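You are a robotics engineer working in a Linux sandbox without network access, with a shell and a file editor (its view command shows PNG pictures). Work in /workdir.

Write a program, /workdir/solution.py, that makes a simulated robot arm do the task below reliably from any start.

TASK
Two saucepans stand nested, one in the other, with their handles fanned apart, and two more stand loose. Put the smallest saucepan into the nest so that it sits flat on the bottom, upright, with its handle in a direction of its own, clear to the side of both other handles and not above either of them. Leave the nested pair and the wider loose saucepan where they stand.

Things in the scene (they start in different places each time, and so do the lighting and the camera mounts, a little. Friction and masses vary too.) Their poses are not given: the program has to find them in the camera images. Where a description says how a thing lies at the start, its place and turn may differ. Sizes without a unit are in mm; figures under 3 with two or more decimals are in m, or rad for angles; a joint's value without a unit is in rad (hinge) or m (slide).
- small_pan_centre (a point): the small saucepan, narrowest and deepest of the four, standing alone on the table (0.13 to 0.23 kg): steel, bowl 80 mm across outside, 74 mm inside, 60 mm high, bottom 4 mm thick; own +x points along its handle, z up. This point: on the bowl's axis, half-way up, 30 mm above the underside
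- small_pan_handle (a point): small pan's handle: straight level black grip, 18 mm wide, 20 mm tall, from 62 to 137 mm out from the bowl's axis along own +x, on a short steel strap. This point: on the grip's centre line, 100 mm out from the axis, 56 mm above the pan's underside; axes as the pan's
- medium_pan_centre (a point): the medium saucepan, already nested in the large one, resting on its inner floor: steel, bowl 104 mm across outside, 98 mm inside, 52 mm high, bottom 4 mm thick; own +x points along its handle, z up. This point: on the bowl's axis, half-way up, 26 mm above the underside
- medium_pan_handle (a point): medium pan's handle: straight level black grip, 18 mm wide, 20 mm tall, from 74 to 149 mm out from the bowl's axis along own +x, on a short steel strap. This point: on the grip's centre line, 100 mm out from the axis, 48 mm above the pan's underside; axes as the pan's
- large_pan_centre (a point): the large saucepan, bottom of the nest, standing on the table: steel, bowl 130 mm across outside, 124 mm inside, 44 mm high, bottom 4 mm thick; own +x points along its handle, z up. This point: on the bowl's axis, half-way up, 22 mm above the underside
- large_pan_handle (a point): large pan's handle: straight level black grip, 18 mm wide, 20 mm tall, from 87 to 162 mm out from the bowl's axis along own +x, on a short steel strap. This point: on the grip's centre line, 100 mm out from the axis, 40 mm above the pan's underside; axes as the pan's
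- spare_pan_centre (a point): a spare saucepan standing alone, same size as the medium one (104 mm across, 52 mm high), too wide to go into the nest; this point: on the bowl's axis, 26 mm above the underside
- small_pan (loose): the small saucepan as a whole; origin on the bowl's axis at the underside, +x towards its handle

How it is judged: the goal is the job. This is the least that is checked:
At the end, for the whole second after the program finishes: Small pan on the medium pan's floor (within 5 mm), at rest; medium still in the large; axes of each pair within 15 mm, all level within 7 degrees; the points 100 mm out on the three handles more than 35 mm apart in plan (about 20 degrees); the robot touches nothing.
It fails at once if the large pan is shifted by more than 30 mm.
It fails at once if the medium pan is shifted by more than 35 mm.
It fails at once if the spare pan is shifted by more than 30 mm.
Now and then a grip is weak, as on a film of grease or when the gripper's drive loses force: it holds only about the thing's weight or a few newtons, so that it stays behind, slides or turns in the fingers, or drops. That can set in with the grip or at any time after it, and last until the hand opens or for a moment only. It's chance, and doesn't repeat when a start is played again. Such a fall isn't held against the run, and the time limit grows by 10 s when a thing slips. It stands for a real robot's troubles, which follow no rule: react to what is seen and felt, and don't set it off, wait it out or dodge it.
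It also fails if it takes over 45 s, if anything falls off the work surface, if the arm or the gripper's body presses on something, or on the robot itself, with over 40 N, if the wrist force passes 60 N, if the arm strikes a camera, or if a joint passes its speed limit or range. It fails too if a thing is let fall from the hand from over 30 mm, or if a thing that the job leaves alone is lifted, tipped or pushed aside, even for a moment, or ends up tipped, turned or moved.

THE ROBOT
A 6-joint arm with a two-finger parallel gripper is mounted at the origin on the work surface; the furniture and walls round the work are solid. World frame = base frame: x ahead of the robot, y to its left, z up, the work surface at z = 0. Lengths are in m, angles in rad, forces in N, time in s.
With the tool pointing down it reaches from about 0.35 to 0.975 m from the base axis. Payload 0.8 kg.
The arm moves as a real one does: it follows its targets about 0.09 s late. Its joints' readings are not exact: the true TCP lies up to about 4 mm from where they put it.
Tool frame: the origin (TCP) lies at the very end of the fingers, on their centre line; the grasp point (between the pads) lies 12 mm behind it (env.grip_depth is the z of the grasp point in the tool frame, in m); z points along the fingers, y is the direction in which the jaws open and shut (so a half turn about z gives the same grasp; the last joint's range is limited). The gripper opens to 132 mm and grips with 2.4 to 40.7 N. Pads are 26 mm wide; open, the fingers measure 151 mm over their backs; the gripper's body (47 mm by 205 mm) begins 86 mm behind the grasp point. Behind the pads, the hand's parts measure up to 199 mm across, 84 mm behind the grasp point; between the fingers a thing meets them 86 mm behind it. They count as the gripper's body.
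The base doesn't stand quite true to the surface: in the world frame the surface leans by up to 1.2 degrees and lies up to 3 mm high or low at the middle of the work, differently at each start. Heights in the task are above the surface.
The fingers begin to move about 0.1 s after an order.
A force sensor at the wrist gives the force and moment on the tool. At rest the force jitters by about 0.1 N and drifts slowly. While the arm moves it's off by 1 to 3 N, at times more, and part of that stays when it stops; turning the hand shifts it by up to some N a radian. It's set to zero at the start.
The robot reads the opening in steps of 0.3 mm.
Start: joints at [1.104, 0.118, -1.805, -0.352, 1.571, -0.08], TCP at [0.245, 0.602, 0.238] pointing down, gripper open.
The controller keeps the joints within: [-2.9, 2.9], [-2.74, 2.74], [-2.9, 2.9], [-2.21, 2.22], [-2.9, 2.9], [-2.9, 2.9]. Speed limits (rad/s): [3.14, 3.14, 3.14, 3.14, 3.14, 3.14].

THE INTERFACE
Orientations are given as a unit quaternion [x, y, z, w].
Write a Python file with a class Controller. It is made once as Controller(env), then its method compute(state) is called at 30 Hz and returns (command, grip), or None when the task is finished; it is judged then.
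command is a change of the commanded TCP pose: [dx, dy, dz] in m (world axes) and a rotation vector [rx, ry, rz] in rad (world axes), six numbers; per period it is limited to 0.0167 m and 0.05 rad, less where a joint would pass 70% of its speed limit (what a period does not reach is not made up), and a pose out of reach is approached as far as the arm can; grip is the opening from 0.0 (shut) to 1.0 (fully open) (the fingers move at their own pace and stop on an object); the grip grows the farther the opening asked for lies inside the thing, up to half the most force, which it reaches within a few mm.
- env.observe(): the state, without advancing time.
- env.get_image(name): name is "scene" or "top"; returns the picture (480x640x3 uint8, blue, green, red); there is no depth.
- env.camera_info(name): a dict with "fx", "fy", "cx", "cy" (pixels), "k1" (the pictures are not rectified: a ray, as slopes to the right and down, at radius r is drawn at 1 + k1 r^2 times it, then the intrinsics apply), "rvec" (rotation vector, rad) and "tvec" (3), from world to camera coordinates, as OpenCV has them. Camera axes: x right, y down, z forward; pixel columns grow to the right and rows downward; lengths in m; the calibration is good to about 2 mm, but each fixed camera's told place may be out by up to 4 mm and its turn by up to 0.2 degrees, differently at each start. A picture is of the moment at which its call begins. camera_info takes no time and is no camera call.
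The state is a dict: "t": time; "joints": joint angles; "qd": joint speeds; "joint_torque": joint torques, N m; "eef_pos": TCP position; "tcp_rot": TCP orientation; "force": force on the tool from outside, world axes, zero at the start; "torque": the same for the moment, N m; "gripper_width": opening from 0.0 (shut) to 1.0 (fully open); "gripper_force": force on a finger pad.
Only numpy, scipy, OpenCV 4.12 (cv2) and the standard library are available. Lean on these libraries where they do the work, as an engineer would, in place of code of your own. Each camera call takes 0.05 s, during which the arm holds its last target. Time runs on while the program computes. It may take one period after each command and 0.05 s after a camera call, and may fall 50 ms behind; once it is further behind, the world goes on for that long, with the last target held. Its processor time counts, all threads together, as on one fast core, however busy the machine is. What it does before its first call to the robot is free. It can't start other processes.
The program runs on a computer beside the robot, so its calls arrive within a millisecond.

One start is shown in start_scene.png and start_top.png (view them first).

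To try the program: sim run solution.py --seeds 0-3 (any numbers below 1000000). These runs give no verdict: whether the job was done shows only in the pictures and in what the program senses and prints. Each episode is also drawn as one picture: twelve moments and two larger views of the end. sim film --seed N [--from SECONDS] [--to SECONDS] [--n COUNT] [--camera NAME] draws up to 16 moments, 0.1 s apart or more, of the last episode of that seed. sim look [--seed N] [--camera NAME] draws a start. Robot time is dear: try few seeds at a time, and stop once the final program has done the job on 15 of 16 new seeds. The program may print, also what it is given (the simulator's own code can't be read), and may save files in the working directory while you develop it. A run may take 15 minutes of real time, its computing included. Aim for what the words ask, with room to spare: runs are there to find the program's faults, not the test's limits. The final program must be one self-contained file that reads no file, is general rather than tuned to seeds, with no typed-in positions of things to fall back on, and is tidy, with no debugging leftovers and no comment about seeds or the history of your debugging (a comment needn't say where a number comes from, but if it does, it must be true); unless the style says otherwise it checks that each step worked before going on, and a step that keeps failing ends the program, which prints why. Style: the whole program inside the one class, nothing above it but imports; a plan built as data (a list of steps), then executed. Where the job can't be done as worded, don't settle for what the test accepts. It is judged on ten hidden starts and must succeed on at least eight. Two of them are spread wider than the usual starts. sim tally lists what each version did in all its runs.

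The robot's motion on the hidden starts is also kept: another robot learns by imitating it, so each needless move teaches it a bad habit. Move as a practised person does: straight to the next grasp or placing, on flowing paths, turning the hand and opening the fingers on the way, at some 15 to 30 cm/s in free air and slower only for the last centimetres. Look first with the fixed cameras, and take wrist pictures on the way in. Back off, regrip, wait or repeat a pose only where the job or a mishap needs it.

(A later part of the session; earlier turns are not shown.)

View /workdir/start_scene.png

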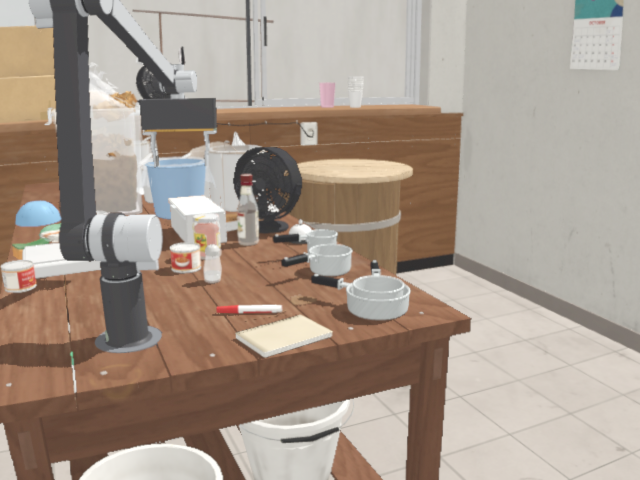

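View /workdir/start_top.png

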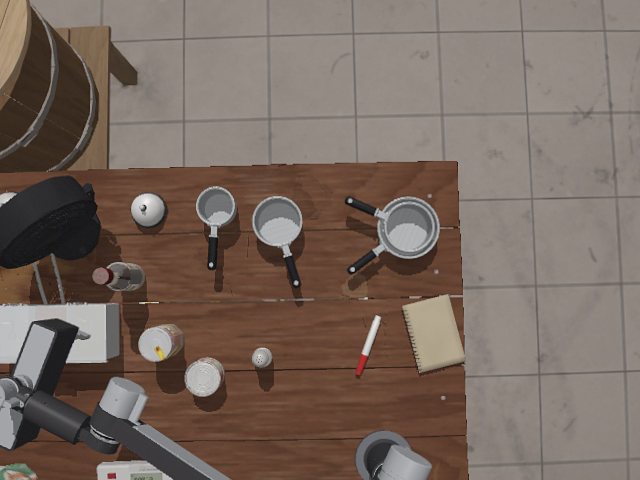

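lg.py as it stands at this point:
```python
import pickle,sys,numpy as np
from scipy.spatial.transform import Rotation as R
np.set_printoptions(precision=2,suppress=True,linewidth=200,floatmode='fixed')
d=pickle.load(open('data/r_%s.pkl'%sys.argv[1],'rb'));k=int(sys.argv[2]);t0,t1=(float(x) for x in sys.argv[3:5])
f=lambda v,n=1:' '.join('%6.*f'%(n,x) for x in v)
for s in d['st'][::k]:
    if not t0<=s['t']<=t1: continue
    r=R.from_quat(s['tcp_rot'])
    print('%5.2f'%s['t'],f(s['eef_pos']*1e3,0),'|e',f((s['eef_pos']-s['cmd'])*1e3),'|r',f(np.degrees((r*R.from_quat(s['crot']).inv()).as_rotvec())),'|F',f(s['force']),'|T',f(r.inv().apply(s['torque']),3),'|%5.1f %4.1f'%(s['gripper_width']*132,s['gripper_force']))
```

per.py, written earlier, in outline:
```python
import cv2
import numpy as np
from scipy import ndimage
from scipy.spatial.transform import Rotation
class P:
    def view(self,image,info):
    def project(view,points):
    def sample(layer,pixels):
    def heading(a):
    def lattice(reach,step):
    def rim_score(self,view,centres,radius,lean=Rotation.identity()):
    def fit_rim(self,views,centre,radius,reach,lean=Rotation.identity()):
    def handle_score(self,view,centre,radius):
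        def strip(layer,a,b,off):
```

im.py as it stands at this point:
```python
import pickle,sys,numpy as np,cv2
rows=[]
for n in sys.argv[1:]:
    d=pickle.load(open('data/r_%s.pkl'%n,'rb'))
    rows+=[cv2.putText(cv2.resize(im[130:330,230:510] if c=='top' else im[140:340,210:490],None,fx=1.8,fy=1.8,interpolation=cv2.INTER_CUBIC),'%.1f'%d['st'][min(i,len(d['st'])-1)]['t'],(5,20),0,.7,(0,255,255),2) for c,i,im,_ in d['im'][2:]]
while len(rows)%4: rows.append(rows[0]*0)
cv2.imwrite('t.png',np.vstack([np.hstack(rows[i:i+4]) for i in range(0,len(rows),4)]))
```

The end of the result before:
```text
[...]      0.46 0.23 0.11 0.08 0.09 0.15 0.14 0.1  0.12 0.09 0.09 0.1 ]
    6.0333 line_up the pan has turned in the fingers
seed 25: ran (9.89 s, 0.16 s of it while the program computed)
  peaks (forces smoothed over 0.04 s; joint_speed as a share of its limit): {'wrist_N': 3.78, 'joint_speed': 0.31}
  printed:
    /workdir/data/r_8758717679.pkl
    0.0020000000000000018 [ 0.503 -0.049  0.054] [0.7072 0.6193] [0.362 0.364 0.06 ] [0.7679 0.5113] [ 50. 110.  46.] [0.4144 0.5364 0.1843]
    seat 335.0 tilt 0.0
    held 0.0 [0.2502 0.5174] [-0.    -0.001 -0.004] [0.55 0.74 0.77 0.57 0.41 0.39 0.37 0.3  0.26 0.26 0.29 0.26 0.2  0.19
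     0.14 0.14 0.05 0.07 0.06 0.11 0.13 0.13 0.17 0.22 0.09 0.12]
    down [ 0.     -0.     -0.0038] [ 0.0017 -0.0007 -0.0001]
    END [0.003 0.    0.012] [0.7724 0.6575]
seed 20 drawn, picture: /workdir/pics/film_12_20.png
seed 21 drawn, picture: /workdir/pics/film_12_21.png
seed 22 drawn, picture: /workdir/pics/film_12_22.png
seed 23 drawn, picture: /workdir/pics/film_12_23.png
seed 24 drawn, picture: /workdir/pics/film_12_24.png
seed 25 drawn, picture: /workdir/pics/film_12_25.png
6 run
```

```bash
cd /workdir; python3 lg.py 8758713804 2 2.2 7; echo; python3 lg.py 8744837515 2 2.2 9; python3 im.py 8744853291 8744862283 8744844475 8758713804 8758717679
```

View /workdir/t.png

```text
 2.20    552    317    191 |e    1.3    1.6   31.5 |r    0.5   -0.7   -0.4 |F    1.4    0.6    0.3 |T  0.018  0.022  0.011 | 46.0  0.0
 2.27    555    313    179 |e    4.2   -2.0   34.8 |r   -0.1   -0.9   -0.3 |F   -0.5   -0.3    0.7 |T -0.007 -0.019  0.005 | 46.0  0.0
 2.33    557    312    164 |e    5.8   -3.4   38.0 |r   -0.1   -0.9   -0.4 |F   -1.1    1.4    2.4 |T  0.005 -0.018  0.009 | 46.0  0.0
 2.40    558    311    148 |e    7.2   -4.6   40.1 |r   -0.2   -1.0   -0.4 |F   -1.1    1.8    1.4 |T -0.035 -0.032  0.016 | 46.0  0.0
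 2.47    557    313    129 |e    6.4   -2.7   39.1 |r    0.2   -0.7   -0.4 |F   -1.3    2.5    2.2 |T  0.003 -0.012  0.007 | 46.0  0.0
 2.53    556    314    111 |e    5.3   -1.7   35.3 |r    0.3   -0.5   -0.3 |F    0.2   -0.2    0.4 |T  0.007 -0.017  0.004 | 46.0  0.0
 2.60    556    313     94 |e    5.3   -2.4   30.5 |r   -0.1   -0.6   -0.2 |F   -0.2    1.8    1.1 |T  0.002 -0.017  0.009 | 46.0  0.0
 2.67    556    314     79 |e    4.8   -1.5   25.7 |r    0.1   -0.5   -0.2 |F    0.0    0.4   -0.2 |T  0.006 -0.017  0.010 | 46.0  0.0
 2.73    555    315     67 |e    4.4   -0.3   21.1 |r    0.3   -0.4   -0.2 |F    0.8    1.7    0.3 |T  0.033  0.014 -0.001 | 46.0  0.0
 2.80    556    314     58 |e    4.7   -0.8   16.4 |r    0.2   -0.5   -0.2 |F    2.1    0.0   -1.0 |T -0.001 -0.021  0.013 | 46.0  0.0
 2.87    556    315     52 |e    4.6   -0.7   11.6 |r    0.2   -0.4   -0.2 |F   -0.3   -0.2   -0.7 |T -0.001 -0.007  0.010 | 46.0  0.0
 2.93    555    314     47 |e    3.7   -0.9    7.0 |r    0.2   -0.3   -0.2 |F    0.1    0.0   -0.2 |T  0.007 -0.018  0.003 | 46.0  0.0
 3.00    554    314     44 |e    3.0   -1.1    4.3 |r    0.2   -0.2   -0.2 |F   -0.1    0.2   -0.6 |T  0.008 -0.021  0.014 | 46.0  0.0
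 3.07    554    314     43 |e    2.9   -1.1    3.3 |r    0.2   -0.2   -0.2 |F    0.0    0.1   -0.2 |T  0.005 -0.006  0.008 | 46.0  0.0
 3.13    554    314     42 |e    2.7   -1.2    2.8 |r    0.2   -0.2   -0.2 |F   -0.3    0.1   -0.2 |T -0.005 -0.007  0.005 | 43.6  0.0
 3.20    553    314     42 |e    2.2   -1.2    2.1 |r    0.1   -0.1   -0.2 |F   -0.8    0.0    0.2 |T  0.004 -0.014  0.017 | 33.3  0.0
 3.27    553    314     41 |e    2.0   -1.2    1.7 |r   -0.0   -0.2   -0.0 |F    0.2    0.8    0.2 |T -0.024  0.013  0.002 | 20.4  0.1
 3.33    553    313     41 |e    2.0   -2.1    1.4 |r   -0.3   -0.3   -0.5 |F   -0.4    0.0    0.5 |T  0.039 -0.040  0.043 | 18.0 20.0
 3.40    553    313     41 |e    1.8   -1.8    0.9 |r   -0.3   -0.3   -0.2 |F   -0.1    0.0    0.9 |T  0.047 -0.061  0.007 | 18.0 20.0
 3.47    553    313     41 |e    1.8   -1.8   -0.7 |r   -0.4   -0.3   -0.2 |F   -0.3   -0.3    0.6 |T  0.009 -0.019  0.012 | 18.0 20.0
 3.53    553    313     41 |e    1.7   -1.8   -4.7 |r   -0.4   -0.3   -0.2 |F   -0.3   -0.4    0.3 |T  0.001 -0.027  0.005 | 18.0 20.0
 3.60    552    314     41 |e    1.1   -1.6  -11.4 |r   -0.4   -0.1    0.4 |F    0.7    0.2    0.7 |T -0.156  0.127 -0.071 | 18.0 20.0
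 3.67    548    313     41 |e   -2.6   -2.2  -20.0 |r   -0.4    0.6    0.2 |F    0.2    1.0   -2.3 |T -0.081  0.088 -0.010 | 18.0 20.0
 3.73    544    314     45 |e   -7.1   -1.5  -28.4 |r    0.1    1.5   -0.8 |F   -1.6    0.2   -4.0 |T  0.151  0.116  0.141 | 17.7 20.3
 3.80    543    313     54 |e   -7.7   -2.0  -31.7 |r   -0.1    1.3   -0.4 |F    0.2    1.0   -3.0 |T -0.055  0.120  0.009 | 17.7 20.3
 3.87    543    313     66 |e   -7.8   -2.1  -31.1 |r   -0.3    1.2    0.3 |F    1.6    1.3   -2.3 |T -0.118  0.138 -0.068 | 17.7 20.3
 3.93    543    314     79 |e   -7.6   -0.3  -27.4 |r   -0.1    1.2   -0.3 |F   -1.8    1.3   -0.8 |T  0.107 -0.058  0.014 | 17.7 19.6
 4.00    544    314     91 |e   -5.6    1.5  -23.3 |r   -0.3    0.8    0.6 |F    1.1    0.3   -4.4 |T -0.406  0.459 -0.157 | 17.7 20.3
 4.07    542    318    100 |e   -6.4    9.4  -21.5 |r    0.5    1.3   -0.6 |F    0.4    0.8   -2.9 |T  0.253  0.310  0.192 | 17.7 20.4
 4.13    541    314    107 |e   -4.2   13.5  -20.2 |r   -0.7    0.7    0.7 |F   -1.0    1.1   -2.0 |T -0.139  0.113 -0.047 | 17.7 20.3
 4.20    539    313    118 |e   -0.7   23.4  -15.9 |r    0.5    1.0   -0.4 |F   -1.4    2.1   -2.5 |T  0.172  0.390  0.006 | 17.7 20.3
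 4.27    541    305    130 |e    7.3   29.4   -8.3 |r    0.3   -0.0   -0.5 |F    0.9    2.6   -0.8 |T -0.151  0.240 -0.085 | 17.7 20.3
 4.33    539    293    139 |e   11.6   33.5   -3.7 |r    0.6   -0.3   -2.1 |F   -0.7    2.0   -0.7 |T -0.068  0.265  0.007 | 17.7 20.3
 4.40    532    278    142 |e   11.6   35.0   -3.3 |r    0.3   -0.1   -3.3 |F   -0.7    1.8   -2.5 |T -0.020  0.098  0.020 | 17.7 20.3
 4.47    524    262    145 |e   11.2   36.3   -2.7 |r    0.5    0.1   -4.7 |F    0.5    0.5   -3.2 |T  0.046  0.210  0.002 | 17.7 20.3
 4.53    518    245    148 |e   12.3   35.7   -0.8 |r    0.3   -0.1   -5.8 |F    0.6    0.0    0.0 |T -0.036  0.116  0.011 | 17.7 20.3
 4.60    511    228    151 |e   12.8   35.5    0.7 |r    0.4   -0.1   -6.3 |F   -2.3    0.8   -1.1 |T -0.034  0.117  0.005 | 17.7 20.3
 4.67    503    211    152 |e   12.5   35.2    1.3 |r    0.4   -0.1   -6.7 |F   -2.2    1.9   -1.7 |T  0.011  0.127  0.015 | 17.7 20.3
 4.73    496    193    153 |e   12.2   34.1    1.8 |r    0.4   -0.1   -7.2 |F   -1.6    0.8   -1.7 |T  0.008  0.090  0.007 | 17.7 20.3
 4.80    489    177    154 |e   12.1   33.1    2.4 |r    0.3   -0.1   -7.4 |F   -0.9    0.6   -2.1 |T  0.009  0.087  0.010 | 17.7 20.3
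 4.87    482    161    154 |e   12.1   32.9    2.8 |r    0.4   -0.1   -7.3 |F   -0.6    1.2   -2.0 |T  0.003  0.110  0.015 | 17.7 20.3
 4.93    476    145    154 |e   12.4   33.2    3.2 |r    0.4   -0.1   -7.2 |F    0.2   -1.2   -2.2 |T -0.001  0.109  0.010 | 17.7 20.3
 5.00    469    129    154 |e   12.8   33.8    3.6 |r    0.4   -0.1   -7.1 |F    2.7    0.8   -1.3 |T -0.006  0.114 -0.003 | 17.7 20.3
 5.07    462    112    154 |e   13.2   34.5    4.0 |r    0.4   -0.2   -6.9 |F    0.6   -0.7   -1.1 |T -0.013  0.131  0.002 | 17.7 20.3
 5.13    455     95    154 |e   13.6   34.7    4.6 |r    0.4   -0.2   -6.4 |F    1.0    0.4   -0.5 |T -0.001  0.103 -0.002 | 17.7 20.3
 5.20    448     78    153 |e   13.8   34.6    5.2 |r    0.3   -0.2   -5.7 |F    1.0    0.0   -1.4 |T -0.005  0.118  0.009 | 17.7 20.3
 5.27    441     61    152 |e   14.0   34.3    6.1 |r    0.3   -0.2   -4.7 |F   -0.0    0.9   -0.8 |T  0.006  0.117  0.005 | 17.7 20.3
 5.33    433     44    151 |e   13.8   33.1    7.1 |r    0.3   -0.3   -3.6 |F    1.0    0.4   -2.6 |T  0.004  0.113  0.001 | 17.7 20.3
 5.40    426     27    149 |e   12.9   30.3    8.1 |r    0.2   -0.3   -2.4 |F    0.9   -2.1   -2.3 |T  0.026  0.100 -0.003 | 17.7 20.3
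 5.47    420     11    146 |e   11.3   26.0    9.1 |r    0.2   -0.3   -1.3 |F   -0.0    1.3   -2.8 |T  0.028  0.099  0.001 | 17.7 20.3
 5.53    414     -3    143 |e    9.0   20.3    9.8 |r    0.2   -0.2   -0.6 |F   -0.6   -0.0   -2.6 |T  0.024  0.113 -0.002 | 17.7 20.3
 5.60    409    -16    139 |e    6.2   12.9   10.0 |r    0.2   -0.1   -0.4 |F    0.5   -0.7   -2.9 |T  0.048  0.118  0.010 | 17.7 20.3
 5.67    404    -29    135 |e    3.4    3.7    9.7 |r   -0.7    0.1   -0.2 |F    0.6   -0.2   -1.6 |T  0.128  0.009  0.006 | 17.7 20.3
 5.73    402    -33    131 |e    1.5   -0.4    8.5 |r   -0.6   -0.0   -0.6 |F   -0.3   -2.1   -1.9 |T  0.128  0.091 -0.009 | 17.7 20.3
 5.80    402    -33    128 |e    1.4    0.5    6.5 |r    0.1   -0.3   -0.2 |F    0.6   -0.2   -2.7 |T  0.077  0.097  0.005 | 17.7 20.3
 5.87    402    -31    126 |e    1.4    2.4    4.2 |r    0.5   -0.4    0.3 |F    0.6    1.4   -2.5 |T -0.050  0.179 -0.012 | 17.7 20.3
 5.93    401    -31    124 |e    0.9    2.3    2.8 |r    0.2   -0.2   -0.2 |F   -0.8    0.0   -2.1 |T  0.047  0.116  0.018 | 17.7 20.3
 6.00    402    -30    124 |e    1.1    2.9    2.3 |r    0.3   -0.3    0.2 |F    0.1   -0.5   -2.3 |T -0.020  0.130  0.012 | 17.7 20.3
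 6.23    401    -31    122 |e    0.5    2.3    0.9 |r    0.1   -0.1    0.4 |F   -0.3   -0.8   -2.0 |T  0.005  0.118  0.014 | 17.7 20.3
 6.30    401    -32    122 |e    0.4    1.7    0.7 |r    0.1   -0.0    0.3 |F    0.0   -0.6   -2.1 |T  0.006  0.104  0.017 | 17.7 20.3
 6.37    401    -32    122 |e    0.4    1.2    0.7 |r    0.0   -0.0    0.2 |F   -0.3   -0.9   -2.3 |T -0.002  0.112  0.009 | 17.7 20.3
 6.43    401    -33    122 |e    0.4    0.7    0.6 |r    0.0   -0.0    0.2 |F   -0.1   -0.8   -1.9 |T  0.007  0.111  0.021 | 17.7 20.3
 6.50    401    -33    122 |e    0.3    0.4    0.5 |r    0.0   -0.0    0.1 |F   -0.3   -0.4   -2.1 |T  0.007  0.113  0.013 | 17.7 20.3
 6.57    401    -33    122 |e    0.2    0.2    0.4 |r    0.0   -0.0    0.1 |F    0.1   -0.5   -2.2 |T -0.000  0.115  0.011 | 17.7 20.3
 6.63    401    -33    122 |e    0.2   -0.0    0.4 |r    0.0   -0.0    0.0 |F    0.1   -0.5   -2.1 |T  0.004  0.114  0.008 | 17.7 20.3
 6.70    401    -33    122 |e    0.2   -0.1    0.4 |r    0.0   -0.0    0.0 |F   -0.0   -0.4   -2.1 |T -0.007  0.115  0.011 | 17.7 20.3

 2.25    479    324    130 |e    5.7   -4.1   35.6 |r    0.3   -0.5   -0.7 |F   -0.6   -0.4    2.5 |T  0.054 -0.009 -0.003 | 46.0  0.0
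 2.32    479    323    112 |e    5.4   -4.6   31.0 |r   -0.0   -0.5   -0.6 |F    0.3   -0.1    0.8 |T  0.016 -0.033 -0.001 | 46.0  0.0
 2.38    478    323     97 |e    5.0   -4.4   26.1 |r   -0.1   -0.5   -0.5 |F   -1.0    0.8    1.0 |T  0.024 -0.012 -0.001 | 46.0  0.0
 2.45    478    324     84 |e    4.8   -3.8   21.5 |r    0.1   -0.4   -0.5 |F   -0.6    0.8    0.3 |T  0.029 -0.021  0.000 | 46.0  0.0
 2.52    478    324     75 |e    4.8   -3.6   16.9 |r    0.1   -0.4   -0.5 |F    0.1    1.4    0.6 |T  0.015 -0.023 -0.001 | 46.0  0.0
 2.58    478    324     68 |e    5.0   -3.5   12.3 |r    0.1   -0.4   -0.5 |F    0.5   -0.8    0.3 |T  0.012 -0.026 -0.004 | 46.0  0.0
 2.65    478    324     63 |e    4.9   -3.6    8.0 |r    0.1   -0.4   -0.5 |F   -0.0    0.7    0.2 |T  0.007 -0.016  0.005 | 46.0  0.0
 2.72    478    324     59 |e    4.5   -3.7    4.9 |r    0.1   -0.3   -0.5 |F    0.3    0.2   -0.2 |T  0.012 -0.032  0.003 | 46.0  0.0
 2.78    478    324     58 |e    4.2   -3.6    3.5 |r   -0.0   -0.3   -0.4 |F   -0.1    0.5   -0.4 |T  0.016 -0.017  0.008 | 46.0  0.0
 2.85    477    324     57 |e    3.8   -3.1    2.9 |r   -0.1   -0.3   -0.4 |F    0.2    0.1   -0.1 |T  0.013 -0.019 -0.008 | 43.6  0.0
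 2.92    476    325     57 |e    2.9   -2.2    2.3 |r   -0.1   -0.2   -0.3 |F    0.1   -0.2   -0.4 |T  0.018 -0.007 -0.013 | 33.3  0.0
 2.98    475    326     56 |e    1.8   -1.3    1.6 |r   -0.0   -0.1   -0.2 |F   -0.4    0.3   -0.2 |T  0.023 -0.002 -0.018 | 20.4  0.0
 3.05    475    327     56 |e    1.4   -0.7    1.5 |r   -0.0   -0.1   -0.1 |F   -0.3    0.3    0.4 |T  0.088 -0.116 -0.001 | 17.7 20.3
 3.12    475    327     56 |e    1.3   -0.5    1.1 |r   -0.1   -0.2   -0.0 |F   -0.0   -0.2    1.0 |T  0.096 -0.137 -0.008 | 17.7 20.3
 3.18    475    327     56 |e    1.2   -0.5   -0.7 |r   -0.1   -0.2    0.0 |F    0.1   -0.2    1.0 |T  0.089 -0.115 -0.015 | 17.7 20.3
 3.25    475    327     56 |e    1.2   -0.4   -4.6 |r   -0.2   -0.2    0.0 |F    0.4   -0.2    1.2 |T  0.082 -0.091 -0.015 | 17.7 20.3
 3.32    474    327     56 |e    0.3   -0.3  -11.2 |r   -0.1    0.0    0.5 |F    1.7   -0.0    0.3 |T -0.149  0.217 -0.108 | 17.7 20.3
 3.38    469    326     56 |e   -4.1   -1.7  -20.5 |r   -0.2    0.9    0.3 |F    0.0   -0.6   -3.3 |T -0.053  0.119 -0.021 | 17.7 20.3
 3.45    466    325     60 |e   -7.4   -2.3  -28.2 |r   -0.2    1.4   -0.5 |F   -1.3    1.3   -3.8 |T  0.052  0.150  0.030 | 17.7 20.3
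 3.52    465    325     70 |e   -7.9   -2.8  -32.1 |r   -0.3    1.3    0.3 |F   -0.8    0.3   -4.0 |T -0.011  0.116 -0.039 | 17.7 20.3
 3.58    465    325     82 |e   -8.2   -2.7  -32.8 |r   -0.2    1.3   -0.0 |F    0.2    0.4   -3.6 |T  0.013  0.120  0.003 | 17.7 20.3
 3.65    466    325     95 |e   -7.7   -1.8  -29.9 |r   -0.2    1.2   -0.1 |F   -1.3   -0.1   -2.5 |T -0.006  0.121 -0.001 | 17.7 20.3
 3.72    466    326    108 |e   -6.8    1.2  -25.7 |r   -0.1    1.1   -0.0 |F    0.6    0.8   -1.1 |T -0.022  0.165 -0.008 | 17.7 20.3
 3.78    466    327    118 |e   -6.6    6.1  -22.9 |r   -0.1    1.0    0.0 |F    0.3   -0.3   -2.1 |T -0.016  0.170 -0.003 | 17.7 20.3
 3.85    464    326    126 |e   -7.8   13.0  -22.0 |r   -0.1    1.0    0.1 |F   -0.6   -0.8   -2.0 |T -0.024  0.180 -0.009 | 17.7 20.3
 3.92    460    324    134 |e   -9.9   22.2  -21.2 |r    0.1    1.3   -0.0 |F   -1.6    2.2   -2.2 |T  0.129  0.187 -0.008 | 17.7 20.3
 3.98    462    317    144 |e   -6.7   29.6  -16.8 |r    0.3    1.1   -1.5 |F   -0.9    2.3    0.3 |T  0.190  0.196  0.007 | 17.7 20.3
 4.05    466    305    155 |e   -0.5   34.4   -9.6 |r    0.2    0.2   -2.2 |F   -1.5   -0.2   -0.1 |T -0.140  0.206 -0.066 | 17.7 20.3
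 4.12    465    291    162 |e    0.1   38.8   -6.2 |r    0.5    0.2   -3.9 |F    0.9   -1.4   -0.8 |T  0.002  0.249 -0.004 | 17.7 20.3
 4.18    461    273    164 |e   -0.8   39.2   -5.9 |r    0.4    0.5   -5.9 |F    0.2   -1.5   -1.5 |T  0.119  0.105  0.060 | 17.7 20.3
 4.25    460    254    167 |e   -0.3   37.8   -4.7 |r    0.2    0.4   -6.8 |F    1.0   -0.8   -1.9 |T  0.015  0.035  0.011 | 17.7 20.3
 4.32    458    236    169 |e    0.2   37.2   -2.8 |r    0.4    0.3   -7.3 |F    0.1    1.1   -2.0 |T  0.018  0.138  0.003 | 17.7 20.3
 4.38    457    218    171 |e    0.4   35.7   -1.8 |r    0.3    0.3   -7.5 |F   -0.4   -0.5   -1.6 |T -0.005  0.097 -0.004 | 17.7 20.3
 4.45    455    201    171 |e    0.3   34.8   -1.5 |r    0.3    0.4   -7.5 |F   -0.5   -1.2    0.1 |T  0.030  0.093 -0.006 | 17.7 20.3
 4.52    453    185    171 |e    0.5   35.0   -1.1 |r    0.3    0.4   -7.6 |F    1.6   -1.2   -0.7 |T  0.007  0.087  0.018 | 17.7 20.3
 4.58    451    168    171 |e    0.9   36.3   -0.5 |r    0.4    0.4   -7.7 |F   -0.9    1.1   -0.6 |T  0.009  0.136  0.015 | 17.7 20.3
 4.65    449    152    171 |e    1.1   37.8    0.2 |r    0.4    0.3   -7.3 |F   -2.2    2.7   -3.3 |T  0.022  0.105  0.008 | 17.7 20.3
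 4.72    447    135    170 |e    1.4   39.2    1.0 |r    0.5    0.3   -6.5 |F   -2.0    2.0   -2.3 |T  0.007  0.180  0.000 | 17.7 20.3
 4.78    446    116    169 |e    1.8   38.2    2.1 |r    0.4    0.3   -5.0 |F    0.3   -1.5   -0.4 |T  0.019  0.096 -0.002 | 17.7 20.3
 4.85    444     98    168 |e    2.0   36.1    3.5 |r    0.4    0.2   -3.6 |F    0.6   -0.3   -1.5 |T  0.035  0.106  0.002 | 17.7 20.3
 4.92    442     80    166 |e    1.5   32.1    4.5 |r    0.4    0.3   -2.1 |F   -1.9    2.5   -0.2 |T  0.020  0.091  0.005 | 17.7 20.3
 4.98    440     64    162 |e    0.6   26.1    5.1 |r    0.4    0.4   -1.0 |F   -0.2    0.5   -1.2 |T  0.036  0.106 -0.000 | 17.7 20.3
 5.05    438     48    158 |e    0.3   17.7    6.0 |r    0.4    0.4   -0.6 |F    0.0    1.5   -1.1 |T  0.035  0.111 -0.004 | 17.7 20.3
 5.12    437     33    154 |e   -0.5    7.2    6.7 |r   -0.8    0.4   -0.2 |F    0.2    0.8   -1.4 |T  0.151 -0.136 -0.007 | 17.7 20.3
 5.18    437     29    151 |e   -0.9    3.9    6.6 |r   -0.3    0.3   -0.5 |F   -0.2    0.2   -3.1 |T  0.097  0.072 -0.008 | 17.7 20.3
 5.25    437     29    148 |e   -0.6    4.1    4.9 |r    0.5    0.0    0.2 |F   -0.7    0.6   -2.9 |T -0.003  0.135  0.011 | 17.7 20.3
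 5.32    437     28    145 |e   -0.8    3.2    2.4 |r    0.4    0.0    0.3 |F   -0.1    0.5   -2.9 |T  0.034  0.126  0.010 | 17.7 20.3
 5.38    437     26    143 |e   -0.8    2.1    0.9 |r    0.3    0.1   -0.2 |F   -0.6    0.4   -1.6 |T  0.046  0.154  0.011 | 17.7 20.3
 5.45    437     26    144 |e   -0.2    1.2    1.0 |r    0.2   -0.0   -0.3 |F   -0.2    0.8   -1.2 |T  0.046  0.090  0.003 | 17.7 20.3
 5.68    438     25    143 |e    0.1    0.6    0.8 |r    0.1    0.0   -0.1 |F   -0.1    0.7   -1.9 |T  0.027  0.124  0.006 | 17.7 20.3
 5.75    438     25    143 |e    0.9    1.0    2.4 |r    0.1   -0.0   -0.1 |F   -0.0    0.6   -1.9 |T  0.013  0.141  0.016 | 17.7 20.3
 5.82    438     25    143 |e    1.7    1.4    5.9 |r    0.1   -0.1   -0.1 |F    0.6    0.2   -1.7 |T  0.011  0.139  0.007 | 17.7 20.3
 5.88    438     24    141 |e    2.2    1.1   10.4 |r    0.0   -0.2   -0.0 |F    0.4   -0.2   -1.9 |T  0.010  0.112  0.002 | 17.7 20.3
 5.95    437     23    136 |e    1.9    0.4   13.5 |r   -0.0   -0.2   -0.0 |F   -0.9   -0.1   -0.8 |T  0.019  0.116  0.006 | 17.7 20.3
 6.02    436     23    129 |e    0.8    0.1   14.1 |r   -0.0   -0.1   -0.0 |F   -0.8   -0.4   -1.4 |T  0.034  0.121  0.012 | 17.7 20.3
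 6.08    435     23    121 |e   -0.1    0.1   13.6 |r    0.0    0.1   -0.1 |F   -1.2    1.1   -1.3 |T  0.036  0.153 -0.008 | 17.7 20.3
 6.15    435     22    113 |e   -0.2    0.0   13.6 |r    0.0    0.1   -0.1 |F   -1.2    1.1   -1.3 |T  0.037  0.137  0.007 | 17.7 20.3
 6.22    436     22    105 |e    0.1   -0.0   13.8 |r    0.0    0.1   -0.0 |F   -0.9    1.1   -1.6 |T  0.020  0.137  0.007 | 17.7 20.3
 6.28    436     22     97 |e    0.1   -0.0   13.5 |r    0.0    0.1   -0.1 |F   -1.1    0.3   -1.6 |T  0.017  0.141  0.010 | 17.7 20.3
 6.35    436     22     89 |e    0.0   -0.0   12.0 |r    0.0    0.1   -0.1 |F   -0.5    0.6   -2.1 |T  0.026  0.140 -0.006 | 17.7 20.3
 6.42    435     22     81 |e   -0.3   -0.0    8.6 |r    0.0    0.1   -0.1 |F   -0.5    1.1   -2.7 |T  0.017  0.136  0.004 | 17.7 20.3
 6.48    435     22     75 |e   -0.7    0.0    4.3 |r    0.0    0.2   -0.1 |F    0.2   -0.0   -2.2 |T  0.024  0.152  0.010 | 17.7 20.3
 6.55    435     22     72 |e   -0.8    0.0    1.3 |r    0.0    0.2   -0.0 |F    0.7   -0.1   -2.5 |T  0.039  0.157  0.001 | 17.7 20.3
 6.62    435     22     71 |e   -0.2   -0.0    1.0 |r    0.0    0.1   -0.0 |F   -0.0    0.4   -2.5 |T  0.018  0.150  0.010 | 17.7 20.3
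 6.68    436     22     71 |e    0.7   -0.1    2.6 |r   -0.0   -0.1   -0.0 |F   -0.4    0.2   -1.4 |T  0.027  0.121  0.010 | 17.7 20.3
 6.75    437     22     71 |e    1.3   -0.2    3.4 |r   -0.0   -0.2   -0.0 |F   -0.5    0.2   -1.6 |T  0.010  0.118  0.016 | 17.7 20.3
 6.82    436     22     70 |e    0.9   -0.2    3.2 |r   -0.0   -0.1   -0.0 |F   -0.4    0.3   -2.0 |T  0.018  0.126  0.019 | 17.7 20.3
 6.88    436     22     68 |e    0.2   -0.1    2.6 |r    0.0   -0.0   -0.0 |F    0.4    0.9   -2.3 |T  0.039  0.149  0.010 | 17.7 20.3
 6.95    436     22     67 |e    0.5   -0.3    2.8 |r   -0.1   -0.1   -0.0 |F   -0.7    1.0   -1.2 |T  0.097  0.151  0.032 | 17.7 20.3
 7.02    437     22     66 |e    1.5   -0.6    3.8 |r   -0.1   -0.2   -0.0 |F   -0.0    1.2    0.1 |T  0.107  0.119  0.036 | 17.7 20.3
 7.08    438     21     66 |e    2.5   -1.0    4.1 |r   -0.2   -0.4   -0.0 |F   -1.0    0.1    0.9 |T  0.157  0.086  0.020 | 17.7 20.3
 7.15    439     21     66 |e    3.2   -1.4    3.8 |r   -0.4   -0.5    0.0 |F    0.1    0.8    2.6 |T  0.138  0.056  0.009 | 17.7 20.4
 7.22    438     21     65 |e    2.8   -1.1    3.1 |r   -0.4   -0.4    0.1 |F    0.2    1.6    0.7 |T -0.005 -0.026 -0.006 | 20.1  0.0
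 7.28    436     22     63 |e    0.2   -0.4    0.5 |r   -0.3   -0.0    0.1 |F    0.2   -0.3   -1.8 |T  0.041  0.029 -0.011 | 30.4  0.0
 7.35    435     22     62 |e   -0.0   -0.3   -0.6 |r   -0.2   -0.0    0.1 |F    0.1   -0.2   -0.4 |T  0.024  0.007 -0.010 | 41.5  0.0
 7.42    436     22     63 |e    0.7   -0.2   -2.7 |r   -0.2   -0.1    0.1 |F    0.7   -0.1    0.5 |T -0.003  0.002 -0.001 | 44.9  0.0
 7.48    434     22     62 |e   -1.4   -0.3   -9.2 |r   -0.1    0.3    0.1 |F    0.2    0.1   -0.6 |T -0.003 -0.007 -0.004 | 45.7  0.0
 7.55    432     22     63 |e   -4.0   -0.6  -16.3 |r   -0.1    0.7    0.0 |F    0.3    0.4   -0.7 |T  0.027  0.005 -0.002 | 46.0  0.0
 7.62    430     21     68 |e   -5.2   -1.3  -21.8 |r   -0.2    0.8   -0.1 |F   -1.1    0.5    0.6 |T  0.006 -0.018  0.014 | 46.0  0.0
 7.68    429     21     75 |e   -6.7   -1.7  -26.5 |r   -0.3    1.0   -0.1 |F    0.1    0.8    0.1 |T  0.012  0.013 -0.006 | 46.0  0.0
 7.75    429     21     86 |e   -6.6   -1.4  -27.0 |r   -0.2    0.9   -0.0 |F   -0.1    0.1    0.7 |T  0.017  0.010 -0.004 | 46.0  0.0
 7.82    430     21     98 |e   -5.3   -1.5  -23.3 |r   -0.3    0.7   -0.0 |F   -1.3    0.9   -0.4 |T  0.022 -0.012 -0.002 | 46.0  0.0
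 7.88    431     21    109 |e   -4.4   -1.7  -18.2 |r   -0.3    0.6   -0.0 |F    0.3    1.0    0.8 |T  0.001 -0.003  0.004 | 46.0  0.0
 7.95    431     21    117 |e   -4.1   -1.7  -13.5 |r   -0.3    0.5   -0.0 |F   -0.1    0.9    0.0 |T -0.000  0.004 -0.005 | 46.0  0.0
 8.02    431     21    122 |e   -4.2   -1.6   -9.5 |r   -0.3    0.6   -0.0 |F   -0.3   -0.3    0.3 |T  0.013 -0.002  0.009 | 46.0  0.0
 8.08    432     21    126 |e   -3.6   -1.2   -6.1 |r   -0.2    0.5   -0.0 |F    0.4    0.2   -0.7 |T  0.004 -0.001 -0.002 | 46.0  0.0
```

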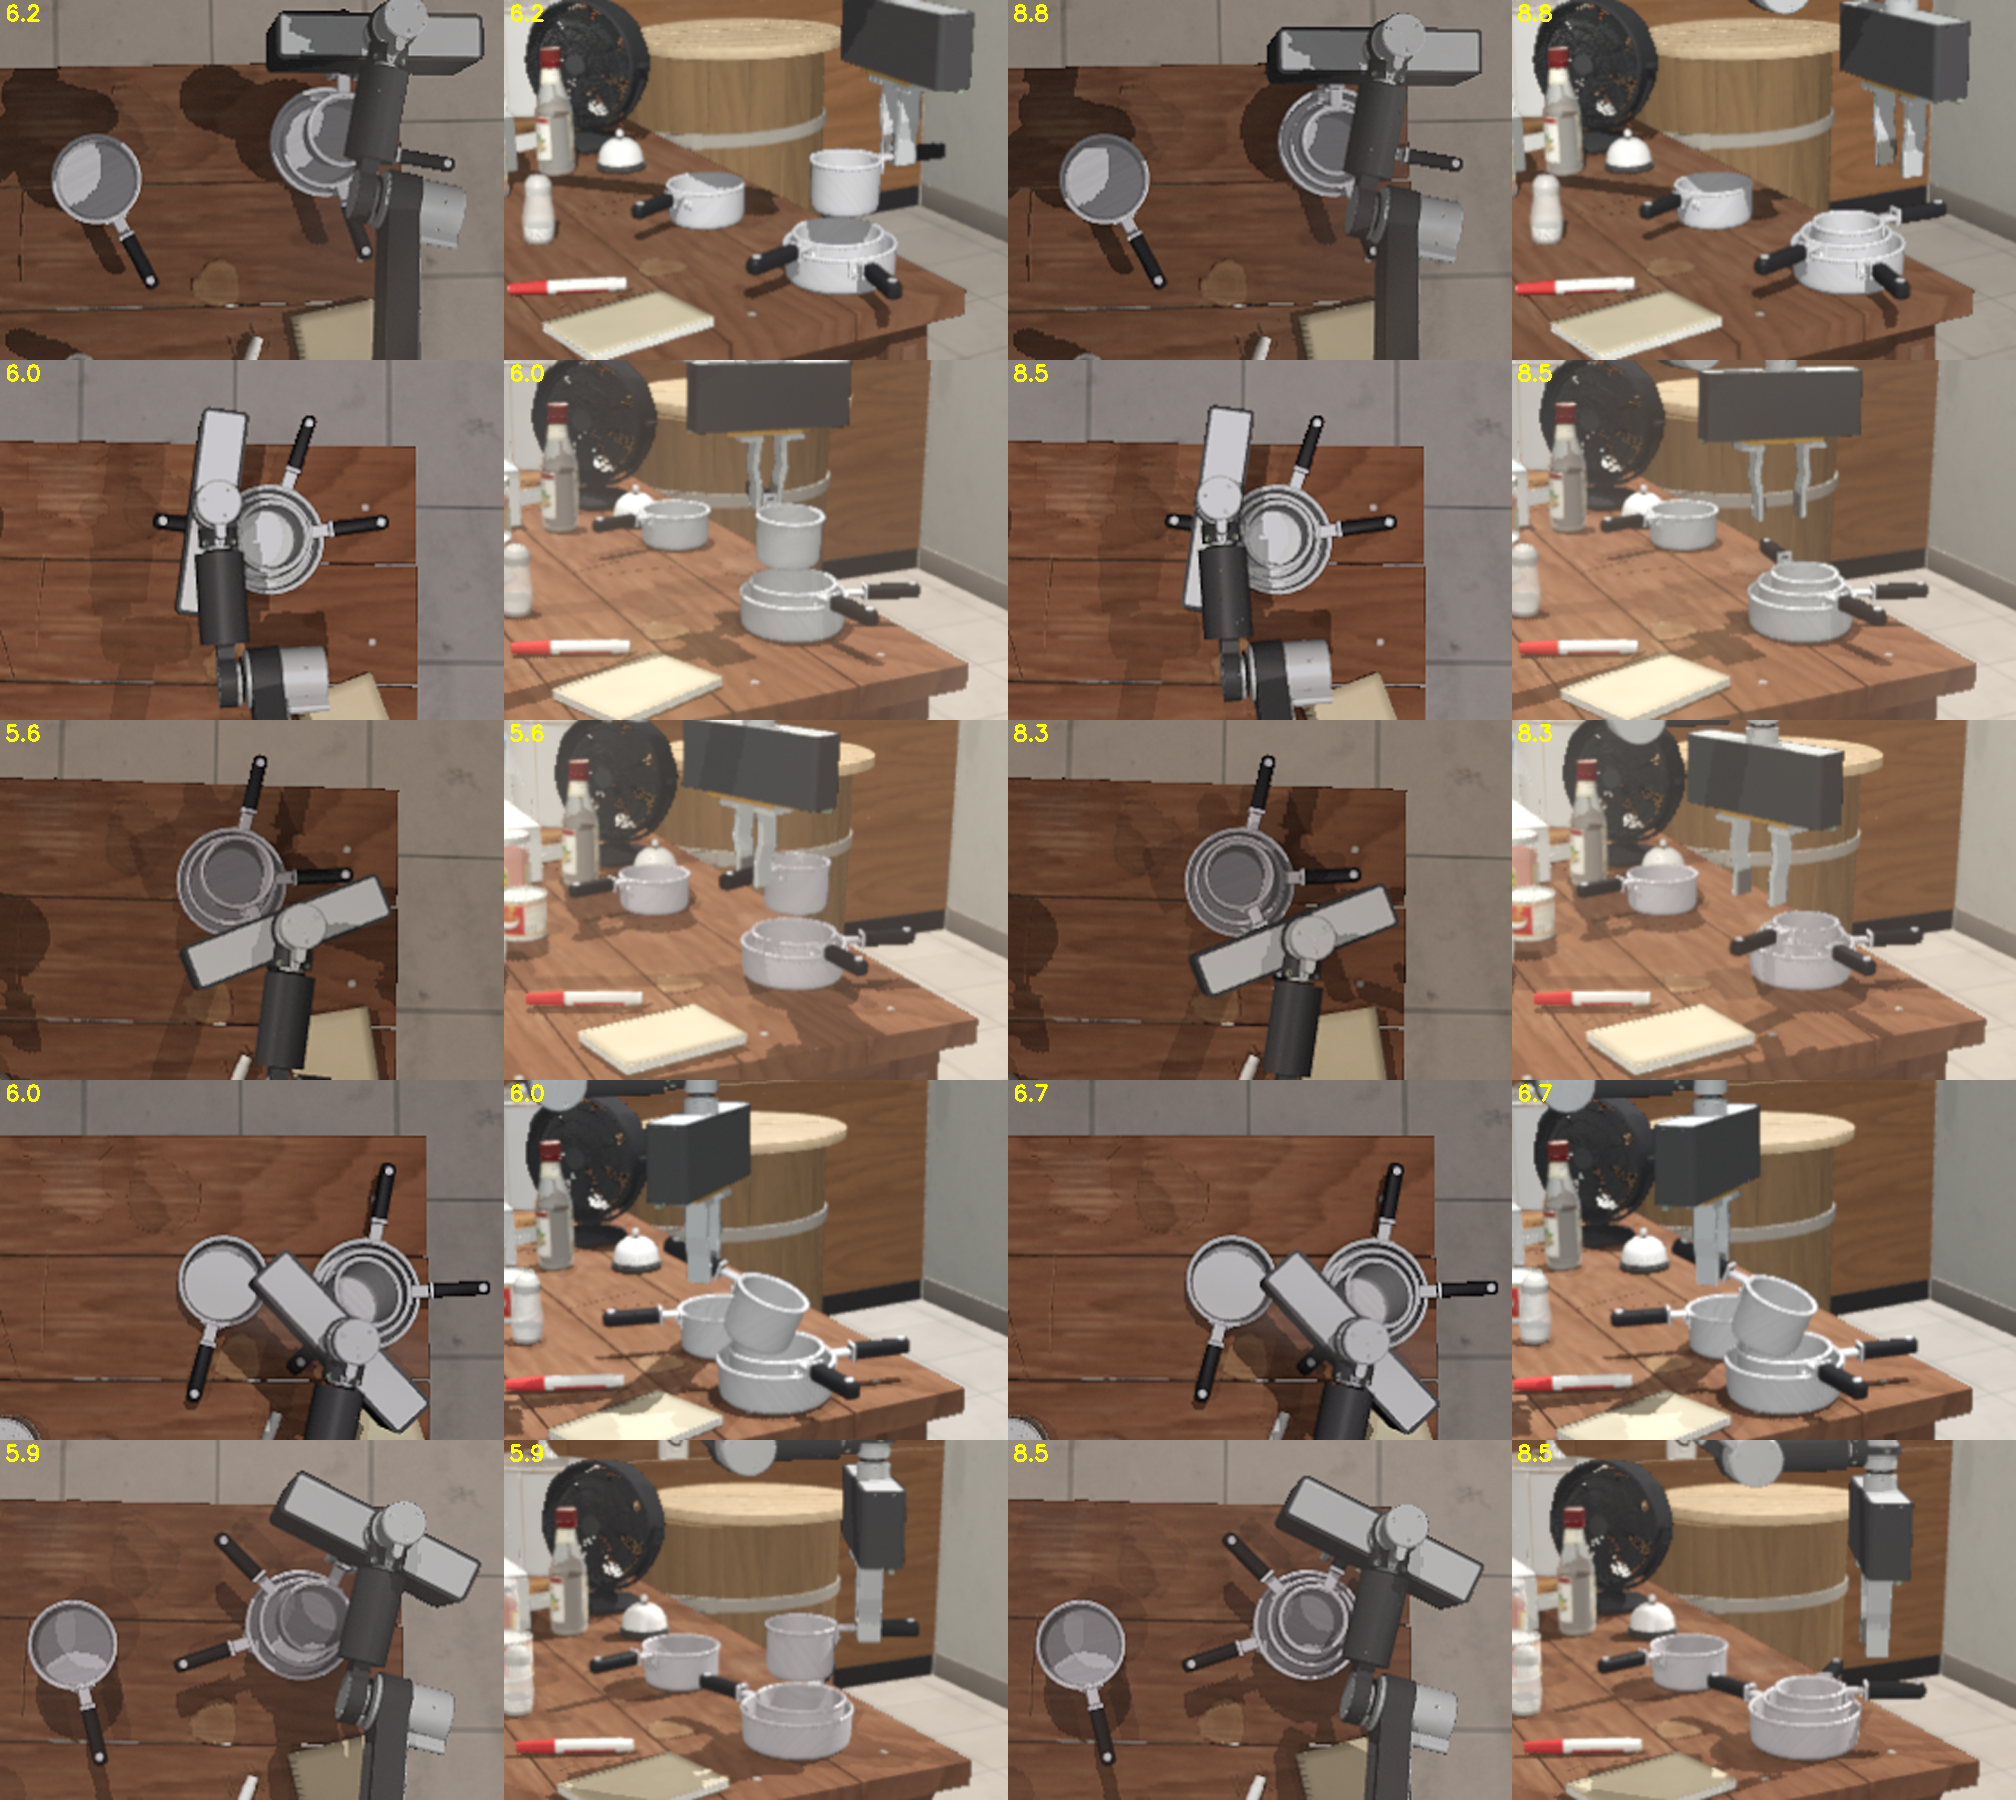

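```bash
cd /workdir; sim film --seed 24 --from 3.3 --to 4.8 --n 12 --camera scene; python3 lg.py 8758713804 1 3.5 4.5; cp $(ls -t pics/*.png | head -1) t.png
```

View /workdir/t.png

```text
picture: /workdir/pics/part_0_24.png
 3.50    553    313     41 |e    1.8   -1.8   -2.4 |r   -0.4   -0.3   -0.2 |F   -0.4   -0.1    0.3 |T  0.017 -0.027 -0.002 | 18.0 20.0
 3.53    553    313     41 |e    1.7   -1.8   -4.7 |r   -0.4   -0.3   -0.2 |F   -0.3   -0.4    0.3 |T  0.001 -0.027  0.005 | 18.0 20.0
 3.57    553    314     41 |e    1.6   -1.7   -7.8 |r   -0.4   -0.3   -0.0 |F    0.1   -0.5    0.6 |T -0.060  0.010  0.017 | 18.0 20.0
 3.60    552    314     41 |e    1.1   -1.6  -11.4 |r   -0.4   -0.1    0.4 |F    0.7    0.2    0.7 |T -0.156  0.127 -0.071 | 18.0 20.0
 3.63    551    313     41 |e   -0.1   -2.0  -15.3 |r   -0.5    0.1    0.3 |F    1.2   -0.3   -1.3 |T -0.145  0.128 -0.029 | 18.0 20.0
 3.67    548    313     41 |e   -2.6   -2.2  -20.0 |r   -0.4    0.6    0.2 |F    0.2    1.0   -2.3 |T -0.081  0.088 -0.010 | 18.0 20.0
 3.70    546    313     42 |e   -5.1   -2.2  -24.7 |r   -0.2    1.1    0.4 |F   -0.3    0.8   -4.7 |T -0.136  0.156 -0.103 | 17.7 20.3
 3.73    544    314     45 |e   -7.1   -1.5  -28.4 |r    0.1    1.5   -0.8 |F   -1.6    0.2   -4.0 |T  0.151  0.116  0.141 | 17.7 20.3
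 3.77    543    314     49 |e   -8.2   -0.8  -30.7 |r    0.3    1.6   -0.5 |F   -0.5    1.7   -4.6 |T  0.125  0.330  0.006 | 17.7 20.3
 3.80    543    313     54 |e   -7.7   -2.0  -31.7 |r   -0.1    1.3   -0.4 |F    0.2    1.0   -3.0 |T -0.055  0.120  0.009 | 17.7 20.3
 3.83    544    312     60 |e   -7.5   -2.8  -31.9 |r   -0.4    1.1   -0.1 |F    1.1    0.9   -2.3 |T -0.088  0.108  0.011 | 17.7 20.3
 3.87    543    313     66 |e   -7.8   -2.1  -31.1 |r   -0.3    1.2    0.3 |F    1.6    1.3   -2.3 |T -0.118  0.138 -0.068 | 17.7 20.3
 3.90    543    315     73 |e   -8.2   -0.5  -29.6 |r    0.0    1.3    0.1 |F    0.8   -0.2   -2.6 |T  0.022  0.144  0.009 | 17.7 20.3
 3.93    543    314     79 |e   -7.6   -0.3  -27.4 |r   -0.1    1.2   -0.3 |F   -1.8    1.3   -0.8 |T  0.107 -0.058  0.014 | 17.7 19.6
 3.97    544    314     86 |e   -6.3   -0.1  -24.9 |r   -0.4    0.9   -0.2 |F   -1.1    1.4   -1.3 |T  0.056 -0.081  0.009 | 17.7 19.3
 4.00    544    314     91 |e   -5.6    1.5  -23.3 |r   -0.3    0.8    0.6 |F    1.1    0.3   -4.4 |T -0.406  0.459 -0.157 | 17.7 20.3
 4.03    543    317     95 |e   -6.3    6.0  -22.3 |r    0.4    1.2    0.2 |F    0.2    1.1   -2.7 |T  0.118  0.241  0.011 | 17.7 20.3
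 4.07    542    318    100 |e   -6.4    9.4  -21.5 |r    0.5    1.3   -0.6 |F    0.4    0.8   -2.9 |T  0.253  0.310  0.192 | 17.7 20.4
 4.10    541    316    103 |e   -5.6   11.2  -21.1 |r   -0.1    1.1    0.4 |F   -0.6    1.7   -2.8 |T -0.006  0.145  0.004 | 17.7 20.3
 4.13    541    314    107 |e   -4.2   13.5  -20.2 |r   -0.7    0.7    0.7 |F   -1.0    1.1   -2.0 |T -0.139  0.113 -0.047 | 17.7 20.3
 4.17    540    313    112 |e   -3.1   17.8  -18.6 |r   -0.3    0.9    0.4 |F   -1.9    0.1   -2.6 |T -0.003 -0.003 -0.019 | 17.7 20.3
 4.20    539    313    118 |e   -0.7   23.4  -15.9 |r    0.5    1.0   -0.4 |F   -1.4    2.1   -2.5 |T  0.172  0.390  0.006 | 17.7 20.3
 4.23    540    310    124 |e    3.3   27.1  -12.1 |r    0.6    0.6   -1.0 |F    0.3    2.4   -2.2 |T  0.136  0.290  0.055 | 17.7 20.3
 4.27    541    305    130 |e    7.3   29.4   -8.3 |r    0.3   -0.0   -0.5 |F    0.9    2.6   -0.8 |T -0.151  0.240 -0.085 | 17.7 20.3
 4.30    541    300    135 |e   10.3   31.4   -5.3 |r    0.4   -0.3   -1.5 |F   -0.2    1.3   -0.9 |T -0.114  0.157  0.006 | 17.7 20.3
 4.33    539    293    139 |e   11.6   33.5   -3.7 |r    0.6   -0.3   -2.1 |F   -0.7    2.0   -0.7 |T -0.068  0.265  0.007 | 17.7 20.3
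 4.37    535    286    141 |e   11.9   34.6   -3.3 |r    0.5   -0.2   -2.7 |F   -0.1    2.8   -0.9 |T -0.019  0.212  0.011 | 17.7 20.3
 4.40    532    278    142 |e   11.6   35.0   -3.3 |r    0.3   -0.1   -3.3 |F   -0.7    1.8   -2.5 |T -0.020  0.098  0.020 | 17.7 20.3
 4.43    527    270    143 |e   11.2   35.8   -3.2 |r    0.4    0.0   -3.9 |F    0.5   -0.8   -2.8 |T  0.039  0.131  0.007 | 17.7 20.3
 4.47    524    262    145 |e   11.2   36.3   -2.7 |r    0.5    0.1   -4.7 |F    0.5    0.5   -3.2 |T  0.046  0.210  0.002 | 17.7 20.3
 4.50    521    254    147 |e   11.7   36.0   -1.8 |r    0.4    0.0   -5.5 |F    0.7    1.5   -2.3 |T  0.068  0.086  0.032 | 17.7 20.3
```

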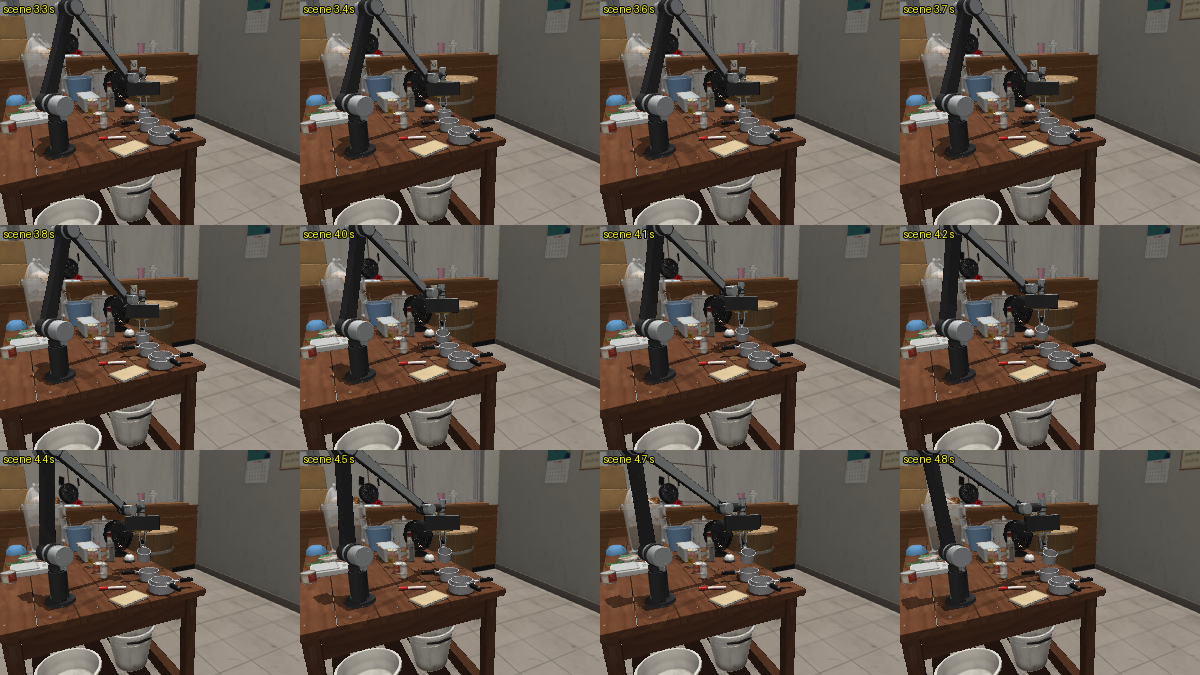

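```bash
cd /workdir; cat > an.py <<'E'
import pickle,sys,numpy as np,cv2
from scipy.spatial.transform import Rotation as R
from scipy import ndimage
from per import P
p=P();tiles=[];masks=[]
for n,seed,off in (('8744853291',20,6),('8744837515',21,11),('8744862283',22,-2),('8744844475',23,6.5),('8758713804',24,-7),('8758717679',25,0)):
    d=pickle.load(open('data/r_%s.pkl'%n,'rb'));st=d['st']
    ty=np.array([R.from_quat(s['tcp_rot']).inv().apply(s['torque'])[1] for s in st]);z=np.array([s['eef_pos'][2] for s in st])
    i0=next(i for i,s in enumerate(st) if s['grip']==0);i1=next(i for i in range(i0+8,len(st)) if z[i]>z[i0+8]+.006);i2=d['im'][2][1]
    load=ty-np.median(ty[i0-4:i0+3]);load*=np.sign(np.median(load[i1:i2]))
    m=np.array([np.median(load[i-6:i+1]) for i in range(i1+3,i2)])
    print(seed,'load median %.3f min-of-median7 %.3f'%(np.median(m),m.min()),m[:6].round(2),'min pad force',min(s['gripper_force'] for s in st[i1:i2]))
    _,i,im,info=d['im'][-1];v=p.view(im,info);s=st[min(i,len(st)-1)];r=R.from_quat(s['tcp_rot']);w=s['gripper_width']*.066+.003
    q=p.project(v,s['eef_pos']+r.apply([[a,b,0] for a in(-.012,.012) for b in(-w,w)]));c=q.mean(0).astype(int)-25
    t=cv2.resize(im[c[1]:c[1]+50,c[0]:c[0]+50],None,fx=6,fy=6,interpolation=cv2.INTER_CUBIC)
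    for k in q: cv2.circle(t,tuple(((k-c+.5)*6).astype(int).tolist()),2,(0,0,255),-1)
    tiles.append(cv2.putText(t,'%d: %+.0f mm'%(seed,off),(5,20),0,.7,(0,255,255),2))
    l=np.log(d['im'][0][2].astype(np.float32)+20);ch=cv2.medianBlur(l[...,2]-l[...,1],5);masks.append(cv2.resize(cv2.cvtColor((ch*500).clip(0,255).astype(np.uint8),8)[120:420,60:510],(300,200)))
cv2.imwrite('t.png',np.vstack([np.hstack(tiles),np.hstack(masks)]))
E
python3 an.py
```

View /workdir/t.png

```text
20 load median 0.105 min-of-median7 0.068 [0.1  0.09 0.09 0.1  0.1  0.1 ] min pad force 20.24395912885666
21 load median 0.144 min-of-median7 0.066 [0.14 0.15 0.14 0.14 0.15 0.16] min pad force 20.32062828540802
22 load median 0.126 min-of-median7 0.032 [0.08 0.09 0.12 0.12 0.13 0.13] min pad force 20.338924527168274
23 load median 0.136 min-of-median7 0.035 [0.16 0.16 0.16 0.15 0.15 0.13] min pad force 20.202412605285645
24 load median 0.130 min-of-median7 0.104 [0.13 0.15 0.13 0.13 0.13 0.15] min pad force 19.28653120994568
25 load median 0.114 min-of-median7 0.084 [0.08 0.09 0.09 0.1  0.1  0.1 ] min pad force 20.28679847717285
```

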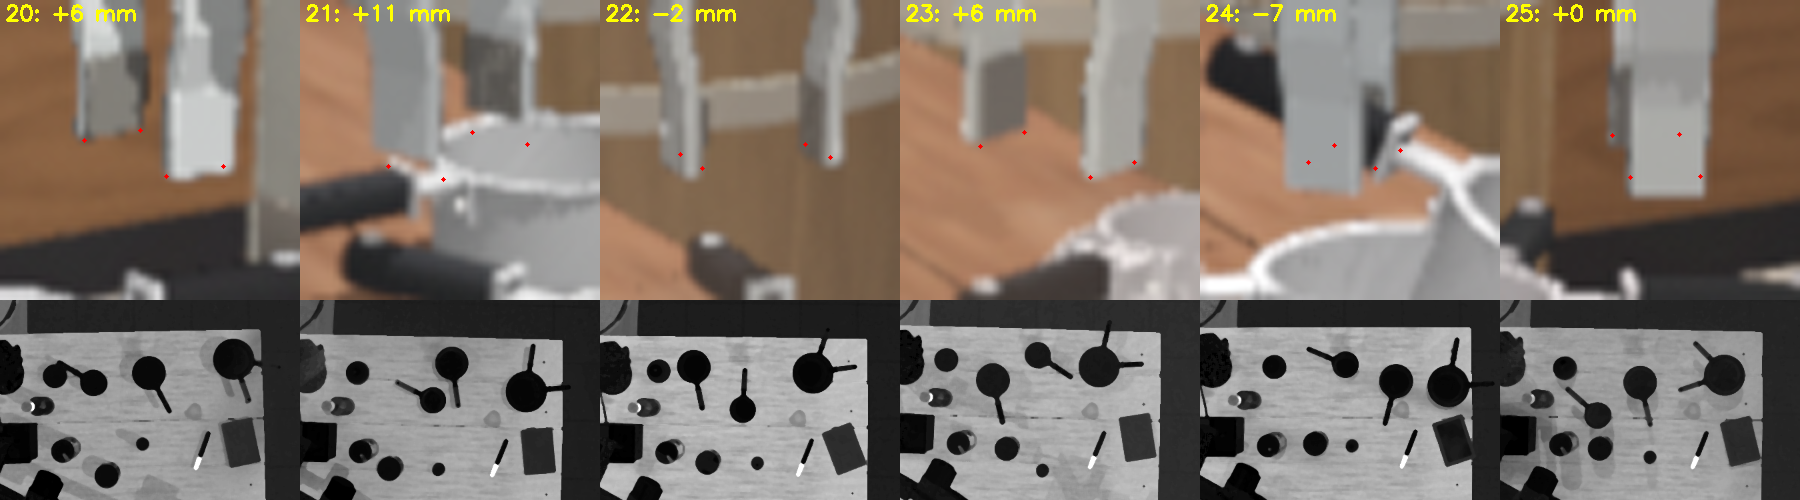

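```bash
cd /workdir; cat > an2.py <<'E'
import pickle,sys,numpy as np,cv2
from scipy.spatial.transform import Rotation as R
for n in ('8744853291','8744837515','8744862283','8744844475','8758713804','8758717679'):
    d=pickle.load(open('data/r_%s.pkl'%n,'rb'));st=d['st']
    ty=np.array([R.from_quat(s['tcp_rot']).inv().apply(s['torque'])[1] for s in st]);P=np.array([s['eef_pos'] for s in st]);z=P[:,2];t=np.array([s['t'] for s in st])
    i0=next(i for i,s in enumerate(st) if s['grip']==0);i1=next(i for i in range(i0+8,len(st)) if z[i]>z[i0+8]+.02);i2=d['im'][2][1]
    N=7;I=range(i1,i2)
    L=np.array([ty[i-N+1:i+1].mean() for i in I])-ty[i0-6:i0+1].mean()
    A=np.array([2*R.from_quat(st[i]['tcp_rot']).inv().apply(np.polyfit(t[i-N+1:i+1]-t[i],P[i-N+1:i+1],2)[0])[0] for i in I])
    k=np.polyfit(A,L,1);s=np.sign(k[1])
    print(k.round(3),'raw min %.3f'%(s*L).min(),[round(float((s*(L-g*A)).min()),3) for g in(-.04,-.06,-.08,-.1)])
E
python3 an2.py
```

```text
[-0.039  0.104] raw min 0.060 [0.055, 0.053, 0.033, 0.007]
[-0.088  0.146] raw min 0.056 [0.091, 0.093, 0.096, 0.099]
[-0.057  0.123] raw min 0.032 [0.056, 0.063, 0.069, 0.073]
[-0.077 -0.127] raw min 0.035 [0.068, 0.077, 0.083, 0.082]
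[-0.089  0.138] raw min 0.076 [0.099, 0.102, 0.105, 0.099]
[-0.062  0.107] raw min 0.082 [0.082, 0.079, 0.062, 0.044]
```

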